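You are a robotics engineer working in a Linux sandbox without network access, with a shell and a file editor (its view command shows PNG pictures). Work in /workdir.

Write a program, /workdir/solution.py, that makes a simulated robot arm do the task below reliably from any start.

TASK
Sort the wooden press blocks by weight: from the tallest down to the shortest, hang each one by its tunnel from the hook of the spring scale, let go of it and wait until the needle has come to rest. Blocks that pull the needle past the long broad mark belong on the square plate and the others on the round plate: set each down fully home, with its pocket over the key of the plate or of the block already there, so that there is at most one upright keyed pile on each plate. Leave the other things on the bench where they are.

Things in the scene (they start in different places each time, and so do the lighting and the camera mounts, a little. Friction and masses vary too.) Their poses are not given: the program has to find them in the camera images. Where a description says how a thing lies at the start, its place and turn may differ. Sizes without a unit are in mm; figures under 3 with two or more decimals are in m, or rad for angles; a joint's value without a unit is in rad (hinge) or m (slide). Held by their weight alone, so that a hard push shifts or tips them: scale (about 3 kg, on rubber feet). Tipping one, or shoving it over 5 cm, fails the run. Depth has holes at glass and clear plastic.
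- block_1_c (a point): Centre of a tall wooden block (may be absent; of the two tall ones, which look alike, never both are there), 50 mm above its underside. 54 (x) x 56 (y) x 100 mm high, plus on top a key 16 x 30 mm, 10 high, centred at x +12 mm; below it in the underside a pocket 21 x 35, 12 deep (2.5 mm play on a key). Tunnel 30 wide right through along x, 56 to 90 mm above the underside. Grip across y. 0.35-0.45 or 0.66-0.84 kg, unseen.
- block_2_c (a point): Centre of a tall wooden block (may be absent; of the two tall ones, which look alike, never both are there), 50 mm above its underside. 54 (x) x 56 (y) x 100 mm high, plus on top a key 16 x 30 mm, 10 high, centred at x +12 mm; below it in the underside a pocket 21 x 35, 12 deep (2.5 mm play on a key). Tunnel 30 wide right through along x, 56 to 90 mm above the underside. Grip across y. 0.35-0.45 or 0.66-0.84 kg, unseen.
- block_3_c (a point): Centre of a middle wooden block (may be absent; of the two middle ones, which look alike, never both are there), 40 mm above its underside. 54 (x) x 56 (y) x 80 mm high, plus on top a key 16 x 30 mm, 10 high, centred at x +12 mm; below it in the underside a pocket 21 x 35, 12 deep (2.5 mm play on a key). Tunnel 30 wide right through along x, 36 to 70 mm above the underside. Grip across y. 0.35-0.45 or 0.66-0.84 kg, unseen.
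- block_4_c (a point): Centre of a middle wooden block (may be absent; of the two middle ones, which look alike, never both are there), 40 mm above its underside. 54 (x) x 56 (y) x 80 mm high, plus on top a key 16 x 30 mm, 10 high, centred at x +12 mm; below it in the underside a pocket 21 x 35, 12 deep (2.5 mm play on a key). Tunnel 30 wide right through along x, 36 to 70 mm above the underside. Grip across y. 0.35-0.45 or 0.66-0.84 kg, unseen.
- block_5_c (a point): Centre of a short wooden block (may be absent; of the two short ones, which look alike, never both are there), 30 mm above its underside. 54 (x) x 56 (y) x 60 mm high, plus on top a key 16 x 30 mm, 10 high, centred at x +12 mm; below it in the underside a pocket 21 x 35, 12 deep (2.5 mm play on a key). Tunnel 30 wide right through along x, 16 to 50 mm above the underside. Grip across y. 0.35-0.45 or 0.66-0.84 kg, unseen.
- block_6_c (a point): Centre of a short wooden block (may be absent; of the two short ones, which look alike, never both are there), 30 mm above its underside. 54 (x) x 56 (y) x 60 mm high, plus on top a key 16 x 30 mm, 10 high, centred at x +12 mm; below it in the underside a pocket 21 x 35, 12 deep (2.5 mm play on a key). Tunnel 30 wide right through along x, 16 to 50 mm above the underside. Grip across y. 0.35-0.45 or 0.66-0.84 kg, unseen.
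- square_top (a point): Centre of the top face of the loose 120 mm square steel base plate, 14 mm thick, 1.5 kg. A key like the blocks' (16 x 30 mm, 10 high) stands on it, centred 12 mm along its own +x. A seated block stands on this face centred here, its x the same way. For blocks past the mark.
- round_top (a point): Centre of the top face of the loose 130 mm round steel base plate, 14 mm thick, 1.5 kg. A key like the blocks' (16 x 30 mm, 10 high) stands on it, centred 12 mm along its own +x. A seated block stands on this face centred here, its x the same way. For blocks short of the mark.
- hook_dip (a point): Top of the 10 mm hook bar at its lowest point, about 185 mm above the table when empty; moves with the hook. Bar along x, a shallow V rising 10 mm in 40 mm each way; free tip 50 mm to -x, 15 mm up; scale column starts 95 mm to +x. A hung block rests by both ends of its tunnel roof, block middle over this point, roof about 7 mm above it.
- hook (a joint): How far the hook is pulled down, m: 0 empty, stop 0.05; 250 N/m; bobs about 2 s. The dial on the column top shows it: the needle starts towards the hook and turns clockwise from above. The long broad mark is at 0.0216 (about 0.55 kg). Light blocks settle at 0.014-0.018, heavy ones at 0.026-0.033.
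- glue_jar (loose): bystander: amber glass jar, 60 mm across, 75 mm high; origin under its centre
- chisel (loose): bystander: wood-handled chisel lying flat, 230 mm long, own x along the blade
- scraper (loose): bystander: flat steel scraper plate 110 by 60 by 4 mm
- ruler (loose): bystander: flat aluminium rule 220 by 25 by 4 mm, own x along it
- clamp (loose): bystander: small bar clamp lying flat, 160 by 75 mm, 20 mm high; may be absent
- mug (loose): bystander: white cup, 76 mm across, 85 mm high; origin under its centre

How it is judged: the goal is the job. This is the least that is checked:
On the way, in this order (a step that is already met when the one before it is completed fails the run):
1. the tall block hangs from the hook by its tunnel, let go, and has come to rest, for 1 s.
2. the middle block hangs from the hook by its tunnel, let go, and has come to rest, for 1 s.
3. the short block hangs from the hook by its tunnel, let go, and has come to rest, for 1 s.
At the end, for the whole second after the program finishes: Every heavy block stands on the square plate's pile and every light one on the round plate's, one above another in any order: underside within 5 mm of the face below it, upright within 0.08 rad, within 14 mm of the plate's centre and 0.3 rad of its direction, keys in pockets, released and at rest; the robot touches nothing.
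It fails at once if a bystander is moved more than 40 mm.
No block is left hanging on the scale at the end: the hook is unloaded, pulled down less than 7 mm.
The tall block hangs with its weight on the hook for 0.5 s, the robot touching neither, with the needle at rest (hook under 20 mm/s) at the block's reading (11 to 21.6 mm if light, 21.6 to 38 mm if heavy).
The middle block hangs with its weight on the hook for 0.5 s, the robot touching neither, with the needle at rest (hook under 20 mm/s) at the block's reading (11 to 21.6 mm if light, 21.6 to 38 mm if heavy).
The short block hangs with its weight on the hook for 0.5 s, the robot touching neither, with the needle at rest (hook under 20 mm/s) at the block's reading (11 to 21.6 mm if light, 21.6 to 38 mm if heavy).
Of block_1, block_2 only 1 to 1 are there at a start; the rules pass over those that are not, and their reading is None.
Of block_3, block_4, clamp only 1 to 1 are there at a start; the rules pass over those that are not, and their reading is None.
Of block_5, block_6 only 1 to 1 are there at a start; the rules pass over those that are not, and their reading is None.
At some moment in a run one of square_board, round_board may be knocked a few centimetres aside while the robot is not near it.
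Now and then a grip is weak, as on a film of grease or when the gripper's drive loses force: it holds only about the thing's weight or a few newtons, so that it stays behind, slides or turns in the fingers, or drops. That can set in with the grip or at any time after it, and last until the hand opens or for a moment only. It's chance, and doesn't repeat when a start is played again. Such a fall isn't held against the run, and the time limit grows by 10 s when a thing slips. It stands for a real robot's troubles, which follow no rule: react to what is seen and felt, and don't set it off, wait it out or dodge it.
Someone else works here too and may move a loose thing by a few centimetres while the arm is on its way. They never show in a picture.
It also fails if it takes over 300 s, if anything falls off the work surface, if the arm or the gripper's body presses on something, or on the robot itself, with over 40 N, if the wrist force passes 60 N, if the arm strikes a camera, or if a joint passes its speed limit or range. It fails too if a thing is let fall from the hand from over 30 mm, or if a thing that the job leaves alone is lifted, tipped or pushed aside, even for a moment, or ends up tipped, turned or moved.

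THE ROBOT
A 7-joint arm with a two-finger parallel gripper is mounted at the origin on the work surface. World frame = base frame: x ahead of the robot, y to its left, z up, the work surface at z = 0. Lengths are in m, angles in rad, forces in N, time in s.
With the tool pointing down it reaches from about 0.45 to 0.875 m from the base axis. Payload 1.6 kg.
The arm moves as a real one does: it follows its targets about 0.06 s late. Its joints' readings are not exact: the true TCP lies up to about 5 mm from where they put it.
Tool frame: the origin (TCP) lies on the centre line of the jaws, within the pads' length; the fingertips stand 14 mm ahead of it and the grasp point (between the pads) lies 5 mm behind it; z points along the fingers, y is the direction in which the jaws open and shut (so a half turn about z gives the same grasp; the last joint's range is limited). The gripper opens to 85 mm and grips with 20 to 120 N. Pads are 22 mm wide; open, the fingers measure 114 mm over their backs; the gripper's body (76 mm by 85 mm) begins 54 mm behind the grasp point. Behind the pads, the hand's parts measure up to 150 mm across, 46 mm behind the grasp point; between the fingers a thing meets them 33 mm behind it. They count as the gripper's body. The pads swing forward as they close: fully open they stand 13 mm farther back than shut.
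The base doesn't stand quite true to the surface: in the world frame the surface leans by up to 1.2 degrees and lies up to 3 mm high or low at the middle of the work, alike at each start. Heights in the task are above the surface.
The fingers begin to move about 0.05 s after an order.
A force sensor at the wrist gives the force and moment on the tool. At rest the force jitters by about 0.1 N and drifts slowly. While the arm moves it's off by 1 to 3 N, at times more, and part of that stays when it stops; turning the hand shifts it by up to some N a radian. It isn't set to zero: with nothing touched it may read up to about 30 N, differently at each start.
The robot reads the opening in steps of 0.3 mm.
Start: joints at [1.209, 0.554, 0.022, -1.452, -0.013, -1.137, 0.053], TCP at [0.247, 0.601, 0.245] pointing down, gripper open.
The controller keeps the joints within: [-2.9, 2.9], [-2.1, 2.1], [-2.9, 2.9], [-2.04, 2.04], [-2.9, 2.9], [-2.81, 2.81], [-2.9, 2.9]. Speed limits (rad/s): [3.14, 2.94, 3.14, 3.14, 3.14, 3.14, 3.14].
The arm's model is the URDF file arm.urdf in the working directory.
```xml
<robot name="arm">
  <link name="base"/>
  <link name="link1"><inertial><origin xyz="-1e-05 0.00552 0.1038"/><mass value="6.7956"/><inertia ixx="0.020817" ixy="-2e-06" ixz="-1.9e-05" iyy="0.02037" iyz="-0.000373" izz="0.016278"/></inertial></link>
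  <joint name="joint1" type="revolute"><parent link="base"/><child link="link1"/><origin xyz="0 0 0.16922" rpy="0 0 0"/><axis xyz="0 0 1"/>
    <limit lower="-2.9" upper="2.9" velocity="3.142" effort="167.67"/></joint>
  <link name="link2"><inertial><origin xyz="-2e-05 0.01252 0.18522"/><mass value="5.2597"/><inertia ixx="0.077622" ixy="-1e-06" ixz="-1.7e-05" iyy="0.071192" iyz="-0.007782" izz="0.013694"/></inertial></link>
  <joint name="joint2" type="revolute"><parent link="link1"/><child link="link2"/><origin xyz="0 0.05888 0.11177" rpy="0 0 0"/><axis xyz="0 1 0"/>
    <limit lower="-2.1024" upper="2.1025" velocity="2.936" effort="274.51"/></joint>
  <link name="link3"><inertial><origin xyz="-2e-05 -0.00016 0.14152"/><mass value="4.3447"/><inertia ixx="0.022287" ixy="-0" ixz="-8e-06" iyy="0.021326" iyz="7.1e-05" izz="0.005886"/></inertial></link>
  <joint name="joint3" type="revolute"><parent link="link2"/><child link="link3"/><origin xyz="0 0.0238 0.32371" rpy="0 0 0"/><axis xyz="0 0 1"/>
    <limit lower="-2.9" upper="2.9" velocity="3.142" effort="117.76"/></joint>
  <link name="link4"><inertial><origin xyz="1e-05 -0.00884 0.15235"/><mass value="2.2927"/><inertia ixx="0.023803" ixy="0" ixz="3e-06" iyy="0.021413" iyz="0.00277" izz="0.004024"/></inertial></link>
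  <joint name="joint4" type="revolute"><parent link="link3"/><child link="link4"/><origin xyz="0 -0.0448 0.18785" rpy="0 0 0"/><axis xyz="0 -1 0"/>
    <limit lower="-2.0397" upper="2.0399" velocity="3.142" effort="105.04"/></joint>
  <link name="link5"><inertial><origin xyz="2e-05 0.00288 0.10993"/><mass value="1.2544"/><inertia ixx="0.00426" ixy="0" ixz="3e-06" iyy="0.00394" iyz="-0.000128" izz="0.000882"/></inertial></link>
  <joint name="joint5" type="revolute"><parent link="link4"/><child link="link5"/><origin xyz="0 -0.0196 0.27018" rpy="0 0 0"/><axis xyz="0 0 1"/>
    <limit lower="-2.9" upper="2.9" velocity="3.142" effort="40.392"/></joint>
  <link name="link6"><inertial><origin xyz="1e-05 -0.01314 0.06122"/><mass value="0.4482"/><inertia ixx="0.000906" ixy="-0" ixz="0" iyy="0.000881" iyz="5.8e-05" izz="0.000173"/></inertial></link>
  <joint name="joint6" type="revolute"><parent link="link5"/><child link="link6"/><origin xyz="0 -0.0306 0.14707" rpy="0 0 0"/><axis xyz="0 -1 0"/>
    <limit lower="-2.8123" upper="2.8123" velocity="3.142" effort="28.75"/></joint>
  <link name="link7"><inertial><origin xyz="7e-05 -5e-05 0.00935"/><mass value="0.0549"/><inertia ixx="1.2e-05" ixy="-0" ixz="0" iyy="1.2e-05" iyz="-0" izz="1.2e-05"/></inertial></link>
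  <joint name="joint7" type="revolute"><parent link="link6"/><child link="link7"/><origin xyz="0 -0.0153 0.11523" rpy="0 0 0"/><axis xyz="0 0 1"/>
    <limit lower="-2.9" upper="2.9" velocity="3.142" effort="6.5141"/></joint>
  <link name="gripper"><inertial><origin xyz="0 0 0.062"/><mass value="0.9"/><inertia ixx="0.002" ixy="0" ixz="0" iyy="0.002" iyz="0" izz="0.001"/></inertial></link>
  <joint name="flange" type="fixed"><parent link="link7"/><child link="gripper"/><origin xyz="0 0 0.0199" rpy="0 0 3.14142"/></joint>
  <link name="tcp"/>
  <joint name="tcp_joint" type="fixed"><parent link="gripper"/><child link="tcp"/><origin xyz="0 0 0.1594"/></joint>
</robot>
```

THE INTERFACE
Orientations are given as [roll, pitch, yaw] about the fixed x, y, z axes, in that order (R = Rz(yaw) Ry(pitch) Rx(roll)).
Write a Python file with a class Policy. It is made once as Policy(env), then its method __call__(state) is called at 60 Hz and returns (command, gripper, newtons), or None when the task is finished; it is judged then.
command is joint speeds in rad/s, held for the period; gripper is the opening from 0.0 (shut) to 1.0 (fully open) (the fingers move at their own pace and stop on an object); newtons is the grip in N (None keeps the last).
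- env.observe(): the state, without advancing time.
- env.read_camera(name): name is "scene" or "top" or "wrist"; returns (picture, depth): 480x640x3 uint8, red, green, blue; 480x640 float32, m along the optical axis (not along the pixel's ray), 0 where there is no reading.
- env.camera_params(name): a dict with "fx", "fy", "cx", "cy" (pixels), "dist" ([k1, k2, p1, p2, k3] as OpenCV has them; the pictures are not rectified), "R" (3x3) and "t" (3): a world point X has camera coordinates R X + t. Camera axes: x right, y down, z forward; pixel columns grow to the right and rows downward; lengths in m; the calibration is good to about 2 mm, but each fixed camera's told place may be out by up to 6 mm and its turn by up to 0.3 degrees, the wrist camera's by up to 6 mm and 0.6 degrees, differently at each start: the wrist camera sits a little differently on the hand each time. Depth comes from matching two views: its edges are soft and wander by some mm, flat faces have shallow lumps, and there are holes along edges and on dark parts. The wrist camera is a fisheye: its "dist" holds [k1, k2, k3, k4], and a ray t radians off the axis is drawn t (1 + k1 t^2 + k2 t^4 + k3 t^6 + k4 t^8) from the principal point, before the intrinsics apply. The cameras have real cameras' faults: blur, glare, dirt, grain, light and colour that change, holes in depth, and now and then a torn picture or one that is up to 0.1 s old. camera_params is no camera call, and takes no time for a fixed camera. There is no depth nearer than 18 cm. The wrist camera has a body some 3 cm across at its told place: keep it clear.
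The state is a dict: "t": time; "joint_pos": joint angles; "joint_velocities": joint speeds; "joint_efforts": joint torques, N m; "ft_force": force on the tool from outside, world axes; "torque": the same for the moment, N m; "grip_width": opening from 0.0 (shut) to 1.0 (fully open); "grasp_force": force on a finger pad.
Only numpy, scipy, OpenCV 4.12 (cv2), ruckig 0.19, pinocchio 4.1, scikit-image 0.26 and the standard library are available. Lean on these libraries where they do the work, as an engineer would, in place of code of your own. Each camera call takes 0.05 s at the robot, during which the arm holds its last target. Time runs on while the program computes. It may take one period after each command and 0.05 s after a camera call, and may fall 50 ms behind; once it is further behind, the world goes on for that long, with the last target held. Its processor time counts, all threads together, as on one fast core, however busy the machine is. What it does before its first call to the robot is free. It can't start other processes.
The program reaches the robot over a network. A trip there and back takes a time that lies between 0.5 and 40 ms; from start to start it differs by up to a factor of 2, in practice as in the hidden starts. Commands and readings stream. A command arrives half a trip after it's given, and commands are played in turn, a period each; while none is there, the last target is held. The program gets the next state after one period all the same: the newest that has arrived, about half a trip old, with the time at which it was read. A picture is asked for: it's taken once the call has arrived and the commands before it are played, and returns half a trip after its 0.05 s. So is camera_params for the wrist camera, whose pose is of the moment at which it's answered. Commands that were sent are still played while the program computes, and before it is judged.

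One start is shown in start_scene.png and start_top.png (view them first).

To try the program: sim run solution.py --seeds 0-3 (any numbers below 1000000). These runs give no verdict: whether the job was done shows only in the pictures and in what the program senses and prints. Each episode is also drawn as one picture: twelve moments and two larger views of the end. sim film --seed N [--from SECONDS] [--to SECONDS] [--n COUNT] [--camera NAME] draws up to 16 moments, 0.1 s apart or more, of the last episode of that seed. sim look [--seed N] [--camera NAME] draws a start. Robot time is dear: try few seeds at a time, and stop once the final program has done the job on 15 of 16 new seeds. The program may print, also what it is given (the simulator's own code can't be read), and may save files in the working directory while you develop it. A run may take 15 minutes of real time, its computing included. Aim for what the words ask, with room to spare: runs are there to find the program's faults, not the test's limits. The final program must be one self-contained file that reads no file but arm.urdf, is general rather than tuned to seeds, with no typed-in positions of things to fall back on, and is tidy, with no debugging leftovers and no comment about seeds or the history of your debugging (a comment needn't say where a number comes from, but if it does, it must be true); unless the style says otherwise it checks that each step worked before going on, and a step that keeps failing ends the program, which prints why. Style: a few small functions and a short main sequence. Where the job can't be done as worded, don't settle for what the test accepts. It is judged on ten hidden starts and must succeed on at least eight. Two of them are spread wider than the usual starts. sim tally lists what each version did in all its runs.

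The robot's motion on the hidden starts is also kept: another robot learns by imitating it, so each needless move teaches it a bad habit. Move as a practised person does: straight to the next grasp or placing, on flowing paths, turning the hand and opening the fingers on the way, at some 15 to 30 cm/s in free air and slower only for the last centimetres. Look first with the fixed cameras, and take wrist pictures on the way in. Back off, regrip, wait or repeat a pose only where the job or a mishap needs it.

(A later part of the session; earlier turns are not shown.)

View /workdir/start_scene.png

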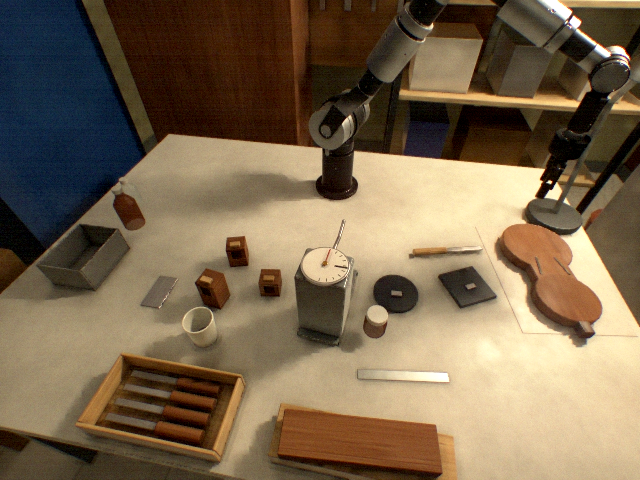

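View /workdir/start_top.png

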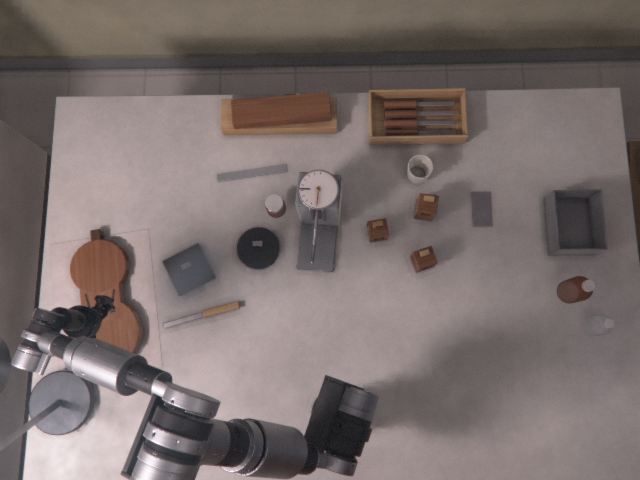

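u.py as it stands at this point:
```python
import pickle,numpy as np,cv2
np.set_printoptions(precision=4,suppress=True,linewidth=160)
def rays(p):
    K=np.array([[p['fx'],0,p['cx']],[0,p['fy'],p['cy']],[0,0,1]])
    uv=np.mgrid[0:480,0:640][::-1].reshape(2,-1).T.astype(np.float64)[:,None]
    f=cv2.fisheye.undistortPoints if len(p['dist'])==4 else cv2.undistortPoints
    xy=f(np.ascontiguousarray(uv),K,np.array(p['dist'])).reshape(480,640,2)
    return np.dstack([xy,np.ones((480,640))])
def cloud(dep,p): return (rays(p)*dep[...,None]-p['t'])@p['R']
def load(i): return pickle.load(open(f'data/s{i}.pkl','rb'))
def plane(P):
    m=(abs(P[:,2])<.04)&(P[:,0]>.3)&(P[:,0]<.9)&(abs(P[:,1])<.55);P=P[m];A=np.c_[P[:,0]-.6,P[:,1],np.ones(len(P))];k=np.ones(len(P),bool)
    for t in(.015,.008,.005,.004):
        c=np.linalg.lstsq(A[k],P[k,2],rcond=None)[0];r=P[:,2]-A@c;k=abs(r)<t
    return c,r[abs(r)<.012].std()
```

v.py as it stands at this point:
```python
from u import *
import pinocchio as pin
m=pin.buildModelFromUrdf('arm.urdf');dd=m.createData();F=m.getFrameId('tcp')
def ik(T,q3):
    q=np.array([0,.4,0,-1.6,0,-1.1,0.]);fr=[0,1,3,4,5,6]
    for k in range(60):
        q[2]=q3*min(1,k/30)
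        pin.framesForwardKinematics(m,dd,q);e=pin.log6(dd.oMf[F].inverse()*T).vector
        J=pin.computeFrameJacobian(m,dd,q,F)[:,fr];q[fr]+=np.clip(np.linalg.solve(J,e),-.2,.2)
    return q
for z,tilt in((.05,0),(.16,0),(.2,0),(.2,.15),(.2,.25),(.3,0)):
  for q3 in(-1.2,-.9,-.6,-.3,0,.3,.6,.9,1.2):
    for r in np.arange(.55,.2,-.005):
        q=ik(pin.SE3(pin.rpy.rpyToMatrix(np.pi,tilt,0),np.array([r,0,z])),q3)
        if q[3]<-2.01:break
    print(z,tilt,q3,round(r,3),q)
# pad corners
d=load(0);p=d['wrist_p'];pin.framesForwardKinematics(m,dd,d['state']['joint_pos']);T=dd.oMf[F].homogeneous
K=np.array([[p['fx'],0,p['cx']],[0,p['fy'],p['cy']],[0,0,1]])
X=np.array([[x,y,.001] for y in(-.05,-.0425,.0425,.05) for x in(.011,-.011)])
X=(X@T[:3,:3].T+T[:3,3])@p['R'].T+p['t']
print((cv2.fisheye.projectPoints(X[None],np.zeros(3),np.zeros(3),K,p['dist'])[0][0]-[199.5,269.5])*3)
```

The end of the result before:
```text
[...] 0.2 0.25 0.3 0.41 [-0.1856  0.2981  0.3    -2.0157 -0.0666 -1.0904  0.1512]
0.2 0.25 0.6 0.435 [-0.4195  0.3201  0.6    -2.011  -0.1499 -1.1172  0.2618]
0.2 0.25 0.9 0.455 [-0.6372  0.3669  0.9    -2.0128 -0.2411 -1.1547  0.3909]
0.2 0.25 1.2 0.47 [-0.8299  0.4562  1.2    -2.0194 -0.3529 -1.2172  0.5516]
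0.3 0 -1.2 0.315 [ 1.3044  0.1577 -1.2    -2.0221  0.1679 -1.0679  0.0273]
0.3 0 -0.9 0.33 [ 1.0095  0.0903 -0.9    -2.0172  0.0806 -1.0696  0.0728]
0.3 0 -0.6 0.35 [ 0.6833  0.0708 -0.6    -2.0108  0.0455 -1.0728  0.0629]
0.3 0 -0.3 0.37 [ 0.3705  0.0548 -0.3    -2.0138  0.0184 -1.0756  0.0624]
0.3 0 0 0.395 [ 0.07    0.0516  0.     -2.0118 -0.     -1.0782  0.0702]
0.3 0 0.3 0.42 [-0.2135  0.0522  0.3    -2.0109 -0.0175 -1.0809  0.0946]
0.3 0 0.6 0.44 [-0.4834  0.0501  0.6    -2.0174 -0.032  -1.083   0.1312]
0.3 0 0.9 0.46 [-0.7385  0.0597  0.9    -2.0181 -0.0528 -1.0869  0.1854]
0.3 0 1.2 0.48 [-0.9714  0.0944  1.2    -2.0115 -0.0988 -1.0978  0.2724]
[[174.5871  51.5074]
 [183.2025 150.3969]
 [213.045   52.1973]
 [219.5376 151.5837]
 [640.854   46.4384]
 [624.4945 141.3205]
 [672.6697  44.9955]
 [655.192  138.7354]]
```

```bash
cd /workdir; cat > p1.py <<'E'
"""Weigh the press blocks on the spring scale and pile them on the plate each belongs to.

Poses are 4x4 matrices in the base frame. The frame of a block or plate is the centre of its
top face, that of the scale is the dip of the empty hook, and that of the hand is the TCP with
z pointing back along the fingers, so that a hand pointing down is "upright".
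"""
from functools import lru_cache
from itertools import product

import cv2
import numpy as np
import pinocchio as pin
from numpy.linalg import inv, norm
from scipy import ndimage

cv2.setNumThreads(1)

DT = 1 / 60
FAST, NEAR, SLOW, CREEP = 0.29, 0.12, 0.06, 0.025  # m/s
TURN = 1.2  # rad/s
STROKE = 0.085  # full opening of the fingers
GRIP_FORCE = 80
GRIP_DEPTH = 0.020  # TCP below the top face of a held block
HEIGHTS = (0.100, 0.080, 0.060)
PLATE = 0.014  # thickness
HOOK = 0.185  # dip of the empty hook above the bench
DIAL = np.array([0.145, 0, 0.045])  # centre of the dial in the scale's frame
UP = np.array([0.0, 0, 1])


class Mishap(Exception):
    """A step did not work out; the block is looked for and taken up again."""


class GiveUp(Exception):
    """The job cannot go on."""


# ---------------------------------------------------------------- geometry

def pose(x=0.0, y=0.0, z=0.0, roll=0.0, pitch=0.0, yaw=0.0):
    return pin.SE3(pin.rpy.rpyToMatrix(roll, pitch, yaw), np.array([x, y, z], float)).homogeneous


def coords(T):
    return np.r_[T[:3, 3], pin.rpy.matrixToRpy(T[:3, :3])]


def apply(T, points):
    return points @ T[:3, :3].T + T[:3, 3]


def edge(a, b, face=UP, other=(0, 0, 0), step=0.004):
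    """Samples of an edge: rows of point, direction, and normal times width of both faces."""
    a, b = np.array(a, float), np.array(b, float)
    n = max(1, int(norm(b - a) / step))
    return np.array([[a + (b - a) * (i + 1) / (n + 1), (b - a) / norm(b - a), face, other]
                     for i in range(n)], float)


def prism(outline, low, high, step=0.004):
    """Edges of an upright prism over an anticlockwise outline."""
    sides = list(zip(outline, np.roll(outline, -1, 0)))
    faces = [np.array([b[1] - a[1], a[0] - b[0], 0]) for a, b in sides]
    edges = []
    for i, (a, b) in enumerate(sides):
        wall = faces[i] / norm(faces[i]) * (high - low)
        edges += [edge([*a, high], [*b, high], UP, wall, step),
                  edge([*a, low], [*b, low], -UP, wall, step)]
        if len(sides) == 4:
            edges.append(edge([*a, low], [*a, high], faces[i], faces[i - 1], step))
    return np.vstack(edges)


def rectangle(length, width, x=0.0, y=0.0):
    return np.array([[-1, -1], [1, -1], [1, 1], [-1, 1]]) * [length / 2, width / 2] + [x, y]


def circle(radius, x=0.0):
    angles = np.linspace(0, 2 * np.pi, 60, endpoint=False)
    return np.c_[x + radius * np.cos(angles), radius * np.sin(angles)]


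def block_edges(height):
    mouth = rectangle(0.030, 0.034, 0, -0.027)
    mouths = [edge([x, *a], [x, *b], [x, 0, 0])
              for x in (-0.027, 0.027) for a, b in zip(mouth, np.roll(mouth, 1, 0))]
    return np.vstack([prism(rectangle(0.054, 0.056), -height, 0), KEY, *mouths])


KEY = prism(rectangle(0.016, 0.030, 0.012), 0, 0.010, 0.0025)
SQUARE = np.vstack([prism(rectangle(0.12, 0.12), -PLATE, 0, 0.007), KEY])
ROUND = np.vstack([prism(circle(0.065), -PLATE, 0), KEY])
BAR = np.vstack([edge([x0, y, z0], [x1, y, z1]) for y in (-0.005, 0.005) for x0, z0, x1, z1 in
                 [(-0.05, 0.010, 0, -0.005), (0, -0.005, 0.04, 0.005), (0.04, 0.005, 0.09, 0.005)]])
SCALE = np.vstack([BAR, prism(circle(0.052, DIAL[0]), 0.037, DIAL[2]),
                   prism(rectangle(0.10, 0.11, DIAL[0]), 0.012 - HOOK, 0.037, 0.012),
                   prism(rectangle(0.26, 0.11, 0.088), -HOOK, 0.012 - HOOK, 0.012)])


# ---------------------------------------------------------------- vision

@lru_cache
def pixel_rays(fx, fy, cx, cy, *dist):
    """Rays of unit depth through every second pixel."""
    pixels = np.mgrid[0:640:2, 0:480:2].T.reshape(-1, 1, 2).astype(float)
    undistort = cv2.fisheye.undistortPoints if len(dist) == 4 else cv2.undistortPoints
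    xy = undistort(pixels, np.array([[fx, 0, cx], [0, fy, cy], [0, 0, 1]]), np.array(dist))
    return np.dstack([xy.reshape(240, 320, 2), np.ones((240, 320))])


def lens(params):
    return (*(params[k] for k in ("fx", "fy", "cx", "cy")), *params["dist"])


def sample(image, pixels):
    """Values of an image at a 2-D array of pixels, each given as column + 1j * row."""
    return cv2.remap(image, pixels.real.astype("f4"), pixels.imag.astype("f4"), cv2.INTER_LINEAR)


class View:
    """A picture with its depth and the pose of its camera."""

    def __init__(self, picture, depth, intrinsics, camera):
        self.picture, self.depth = picture.astype("f4"), depth
        self.lens, self.camera = intrinsics, camera
        self.free = np.ones(depth.shape, "u1")
        smooth = cv2.GaussianBlur(cv2.sqrt(cv2.medianBlur(picture, 3).astype("f4") + 8), (5, 5), 0.8)
        gx, gy = cv2.Sobel(smooth, -1, 1, 0), cv2.Sobel(smooth, -1, 0, 1)
        xx, yy, xy = (cv2.transform(g, np.ones((1, 3))) for g in (gx * gx, gy * gy, gx * gy))
        self.tensor = cv2.merge([xx - yy, 2 * xy])
        self.noise = 8 * float(np.median((xx + yy)[::8, ::8])) + 0.1
        self.grain = self.tensor / (xx + yy + self.noise)[..., None]

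    def project(self, points):
        fx, fy, cx, cy, *k = self.lens
        x, y, z = np.moveaxis(apply(inv(self.camera), points), -1, 0)
        r = np.sqrt(x * x + y * y) + 1e-9
        t, k = (np.arctan2(r, z), k) if len(k) == 4 else (r / z, [k[0], k[1], k[4]])
        gain = t * np.polyval([*k[::-1], 1], t * t) / r
        return cx + fx * gain * x + 1j * (cy + fy * gain * y)

    def cloud(self):
        """World points and colours of the pixels that have a depth."""
        depth = self.depth[::2, ::2]
        points = pixel_rays(*self.lens)[depth > 0] * depth[depth > 0, None]
        return apply(self.camera, points), self.picture[::2, ::2][depth > 0]

    def hide(self, points):
        """Leave out of later fits what lies behind the hull of these points."""
        pixels = self.project(points)
        hull = cv2.convexHull(np.c_[pixels.real, pixels.imag].astype("i4"))
        cv2.fillConvexPoly(self.free, hull, 0)
        cv2.polylines(self.free, [hull], True, 0, 7)

    def visible(self, edges, T):
        """The edges that face the camera, without creases too near an outline to tell apart."""
        sight = apply(inv(T), self.camera[:3, 3]) - edges[:, 0]
        widths = np.einsum("nfk,nk->fn", edges[:, 2:], sight) / (sight ** 2).sum(1) * self.lens[0]
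        return edges[(widths.max(0) > 0) & ((widths.min(0) <= 0) | (widths.min(0) > 4))]

    def trace(self, edges, T):
        """Pixels of the edge samples, and unit normals of the edges in the picture."""
        pixels = self.project(apply(T, edges[:, 0]))
        along = self.project(apply(T, edges[:, 0] + 1e-4 * edges[:, 1])) - pixels
        return pixels, 1j * along / (abs(along) + 1e-12)

    def agreement(self, pixels, normals):
        """How well the picture's edges run along the given ones: 1 at best, 0 by chance."""
        free = sample(self.free, pixels)
        match = (sample(self.grain, pixels).view("c8")[..., 0] * normals.conj() ** 2).real
        return (match * free).sum(1) / np.maximum(free.sum(1), 0.5 * pixels.shape[1])

    def search(self, edges, guesses, reach, keep=3):
        """The best few poses among the guesses, each shifted sideways by up to reach."""
        step = 3.5 * norm((guesses[0] - self.camera)[:3, 3]) / self.lens[0]
        span = np.linspace(-reach, reach, 2 * int(np.ceil(reach / min(step, 0.005))) + 1)
        shifts = np.array(list(product(span, span, [0])))
        found = []
        for T in guesses:
            seen = self.visible(edges, T)[::2]
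            pixels = self.project(apply(T, seen[:, 0]) + shifts[:, None])
            scores = self.agreement(pixels, self.trace(seen, T)[1])
            found.append((scores.max(), pose(*shifts[scores.argmax()]) @ T))
        return [T for _, T in sorted(found, key=lambda f: -f[0])[:keep]]

    def refine(self, edges, T, slack):
        """Pull a pose onto the picture's edges; slack is its spread in x, y, z, roll, pitch, yaw."""
        moved, slack = np.zeros(6), np.array(slack, float)
        for window in (5, 4, 3, 2, 2):
            seen = self.visible(edges, T)
            pixels, normals = self.trace(seen, T)
            offsets = np.arange(-window - 1, window + 1.5)
            tensor = sample(self.tensor, pixels[:, None] + normals[:, None] * offsets)
            power = (tensor.view("c8")[..., 0] * normals[:, None].conj() ** 2).real.clip(0)
            left, mid, right = (np.sqrt(power[:, i:i + 2 * window + 1]) for i in range(3))
            peaks = (mid > left) & (mid >= right)
            best = range(len(seen)), (peaks * mid * np.exp(-(offsets[1:-1] / window) ** 2)).argmax(1)
            gaps = (offsets[1:-1] + (right - left) / (4 * mid - 2 * (left + right)).clip(1e-6))[best]
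            weight = (peaks * mid ** 2 / (mid ** 2 + self.noise))[best]
            weight *= sample(self.free, pixels[None])[0]
            J = np.array([((self.project(apply(T @ pose(*d), seen[:, 0])) - pixels) / normals).real
                          for d in 1e-4 * np.eye(6)]).T * slack / 1e-4
            change = np.zeros(6)
            for _ in range(3):
                A = J.T * weight / (1 + ((gaps - J @ change) / (0.3 * window)) ** 2)
                change = np.linalg.solve(A @ J + 4 * np.eye(6), A @ gaps - 4 * moved)
            T, moved = T @ pose(*change * slack), moved + change
        pixels, normals = self.trace(self.visible(edges, T), T)
        return self.agreement(pixels[None], normals)[0], T

    def fit(self, edges, guesses, reach, slack):
        """Agreement and pose of the best match of a shape near the guesses."""
        return max((self.refine(edges, T, slack) for T in self.search(edges, guesses, reach)),
                   key=lambda f: f[0])


def turned(T, limit, step=0.1):
    """The pose turned about the vertical by up to limit each way."""
    at = pose(*T[:3, 3])
    return [at @ pose(yaw=a) @ inv(at) @ T for a in np.arange(-limit, limit + 1e-6, step)]


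def find_bench(view, centre=(0.6, 0), radius=0.45):
    """Frame of the work surface as this view has it, with its origin under the base."""
    points = view.cloud()[0][::5]
    points = points[(abs(points[:, 2]) < 0.04) & (norm(points[:, :2] - centre, axis=1) < radius)]
    A = np.c_[points[:, :2], np.ones(len(points))]
    plane = np.array([0, 0, np.median(points[:, 2])])
    for _ in range(6):
        gaps = abs(points[:, 2] - A @ plane)
        on = gaps <= 2 * np.median(gaps)
        plane = np.linalg.lstsq(A[on], points[on, 2], rcond=None)[0]
    return pose(z=plane[2], roll=plane[1], pitch=-plane[0])


def clusters(points, cell=0.008):
    """Groups of points that hang together seen from above, each with its bounding rectangle."""
    points = points[(points[:, 0] > 0.15) & (norm(points[:, :2], axis=1) < 0.95)]
    cells = tuple(((points[:, :2] + [0, 1]) / cell).astype(int).T)
    grid = np.zeros((int(1 / cell), int(2 / cell)), bool)
    grid[cells] = True
    labels = ndimage.label(grid, np.ones((3, 3)))[0][cells]
    for label in np.flatnonzero(np.bincount(labels) > 20):
        group = points[labels == label]
        centre, size, angle = cv2.minAreaRect(group[:, :2].astype("f4"))
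        yield centre, size, np.radians(angle), np.percentile(group[:, 2], 70)


def wooden(colours):
    red, green, blue = colours.T
    return (red > 1.15 * green) & (red > 1.3 * blue)
E
cat >> u.py <<'E'
def mkview(S,d,c,n=3):
    p=d[c+'_p'];C=np.eye(4);C[:3,:3]=p['R'];C[:3,3]=p['t']
    return S.View(d[c][0][0],d[c][0][1],S.lens(p),np.linalg.inv(C))
def draw(S,v,items,z=3,box=None,gain=True):
    im=v.picture[...,::-1]
    if gain: im=255*(im/max(np.percentile(im,97),1)).clip(0,1)**.7
    im=cv2.resize(im.astype('u1'),None,fx=z,fy=z,interpolation=cv2.INTER_CUBIC)
    for e,T in items:
        px=v.trace(v.visible(e,T),T)[0];fr=S.sample(v.free,px[None])[0]
        for p,f in zip(px,fr): cv2.circle(im,(int((p.real+.5)*z),int((p.imag+.5)*z)),1,(0,255,0) if f else (255,0,0),-1)
    if box is not None:
        x0,y0,x1,y1=box;im=im[y0*z:y1*z,x0*z:x1*z]
    return im
E
cat > v.py <<'E'
from u import *
import p1 as S,time
from p1 import *
FL=(.01,.01,0,0,0,.2)
ims=[]
for i in range(8):
    d=load(i);t=time.time();v=mkview(S,d,'top');B=find_bench(v);P,C=v.cloud();P=apply(inv(B),P);it=[]
    print('seed',i)
    for c,s,a,h in clusters(P[wooden(C)&(P[:,2]>.035)]):
        if max(s)<.1 and min(s)>.03:
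            r=[v.fit(block_edges(H),turned(B@pose(*c,H),np.pi,.15),.01,FL) for H in HEIGHTS];k=np.argmin(abs(np.array(HEIGHTS)-h))
            print(' blk',np.array(c),np.array(s),round(h,3),np.array([x[0] for x in r]),coords(r[k][1])[[0,1,5]]);it.append((block_edges(HEIGHTS[k]),r[k][1]))
    for c,s,a,h in clusters(P[abs(P[:,2]-.228)<.02]):
        if min(s)>.07:
            sc,T=v.fit(SCALE,[T@pose(-DIAL[0]) for T in turned(B@pose(*c,HOOK),1.2,.04)],.01,FL);print(' scale',np.array(s),sc,coords(T)[[0,1,5]]);it.append((SCALE,T))
    print(time.time()-t)
    ims.append(draw(S,v,it,3,(270,110,540,330)))
cv2.imwrite('pics/a.png',np.vstack([np.hstack(ims[k:k+2]) for k in(0,2,4)]))
E
python3 v.py
```

View /workdir/pics/a.png

```text
seed 0
 blk [ 0.3691 -0.2858] [0.0542 0.0577] 0.057 [0.7053 0.751  0.7527] [ 0.3692 -0.2853 -0.1726]
 blk [ 0.4553 -0.381 ] [0.0698 0.059 ] 0.099 [0.7337 0.6957 0.6221] [ 0.4562 -0.3804 -0.2834]
 scale [0.1059 0.1065] 0.6329946819578693 [ 0.5611 -0.0279 -0.1963]
0.41290903091430664
seed 1
 blk [ 0.381  -0.2559] [0.0558 0.0639] 0.094 [0.707  0.7091 0.6879] [ 0.3781 -0.2539  0.2932]
 blk [ 0.4576 -0.3465] [0.0438 0.0587] 0.056 [0.4965 0.5192 0.5219] [ 0.4586 -0.3429  0.2732]
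 blk [ 0.5422 -0.2741] [0.065  0.0557] 0.077 [0.6525 0.6599 0.6287] [ 0.5419 -0.2723  0.0804]
 scale [0.1004 0.1118] 0.7264249122730916 [ 0.473  -0.0297  0.1852]
0.4908919334411621
seed 2
 blk [ 0.3385 -0.2588] [0.0623 0.0623] 0.084 [0.7224 0.7354 0.7121] [ 0.3357 -0.2611 -0.3041]
 blk [ 0.3972 -0.3721] [0.0501 0.069 ] 0.098 [0.7755 0.7737 0.7357] [ 0.3952 -0.3699  0.5705]
 blk [ 0.4408 -0.5406] [0.0655 0.0571] 0.067 [0.6427 0.6906 0.7089] [ 0.4394 -0.5434 -0.0749]
 scale [0.1139 0.1058] 0.6528618899026958 [ 0.499  -0.0088 -0.1669]
0.48780083656311035
seed 3
 blk [ 0.3872 -0.1838] [0.0575 0.0485] 0.058 [0.5062 0.586  0.5906] [ 0.3871 -0.1857 -0.1656]
 blk [ 0.4064 -0.3755] [0.0653 0.063 ] 0.1 [0.6957 0.6355 0.6101] [ 0.401  -0.3745 -0.3767]
 blk [ 0.6262 -0.2793] [0.0526 0.0608] 0.078 [0.6453 0.648  0.5868] [ 0.6199 -0.2762  0.2523]
 scale [0.1016 0.106 ] 0.7213796192500515 [0.5379 0.0171 0.0439]
0.5566043853759766
seed 4
 blk [ 0.2876 -0.361 ] [0.0684 0.0556] 0.082 [0.7042 0.7115 0.6614] [ 0.2824 -0.3559 -0.5024]
 blk [ 0.5346 -0.4142] [0.0623 0.0639] 0.1 [0.7304 0.7029 0.6627] [ 0.5327 -0.4146  0.4994]
 blk [ 0.5545 -0.1818] [0.0488 0.0592] 0.06 [0.619  0.6422 0.658 ] [ 0.5508 -0.1847  0.1133]
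 scale [0.1076 0.1061] 0.6416350335181178 [ 0.5887  0.103  -0.1591]
0.46466493606567383
seed 5
 blk [ 0.4013 -0.2249] [0.0489 0.0421] 0.057 [0.632  0.6473 0.6468] [ 0.4014 -0.221   0.1703]
 blk [ 0.4473 -0.4096] [0.0483 0.0605] 0.081 [0.623  0.617  0.5959] [ 0.4461 -0.4054  0.0589]
 blk [ 0.5187 -0.3002] [0.0525 0.0577] 0.099 [0.5615 0.5772 0.5525] [ 0.514  -0.2963 -0.0718]
 scale [0.1168 0.1008] 0.6804626100846122 [ 0.445  -0.0913 -0.092 ]
0.5652461051940918
seed 6
 blk [ 0.4341 -0.2341] [0.0543 0.0485] 0.066 [0.6513 0.6836 0.7023] [ 0.4292 -0.2299  0.113 ]
 blk [ 0.5543 -0.2532] [0.0535 0.0629] 0.074 [0.7412 0.7726 0.756 ] [ 0.5543 -0.2548  0.7253]
 blk [ 0.6646 -0.2028] [0.0614 0.0546] 0.099 [0.6596 0.6106 0.6001] [ 0.6595 -0.2022  0.0707]
 scale [0.1046 0.1104] 0.5169053798771704 [ 0.5335 -0.0067 -0.0454]
0.4559495449066162
seed 7
 blk [ 0.3816 -0.3538] [0.0547 0.0464] 0.051 [0.5251 0.6302 0.6701] [ 0.3788 -0.3517 -0.9555]
 blk [ 0.4779 -0.2892] [0.0628 0.0583] 0.094 [0.6572 0.6503 0.6197] [ 0.4733 -0.2848 -0.373 ]
 blk [ 0.8354 -0.2683] [0.0322 0.0527] 0.047 [0.081  0.096  0.1424] [ 0.8463 -0.2735  3.063 ]
 scale [0.0955 0.1025] 0.6386743787736188 [ 0.5194 -0.0065 -0.1017]
0.5229775905609131
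```

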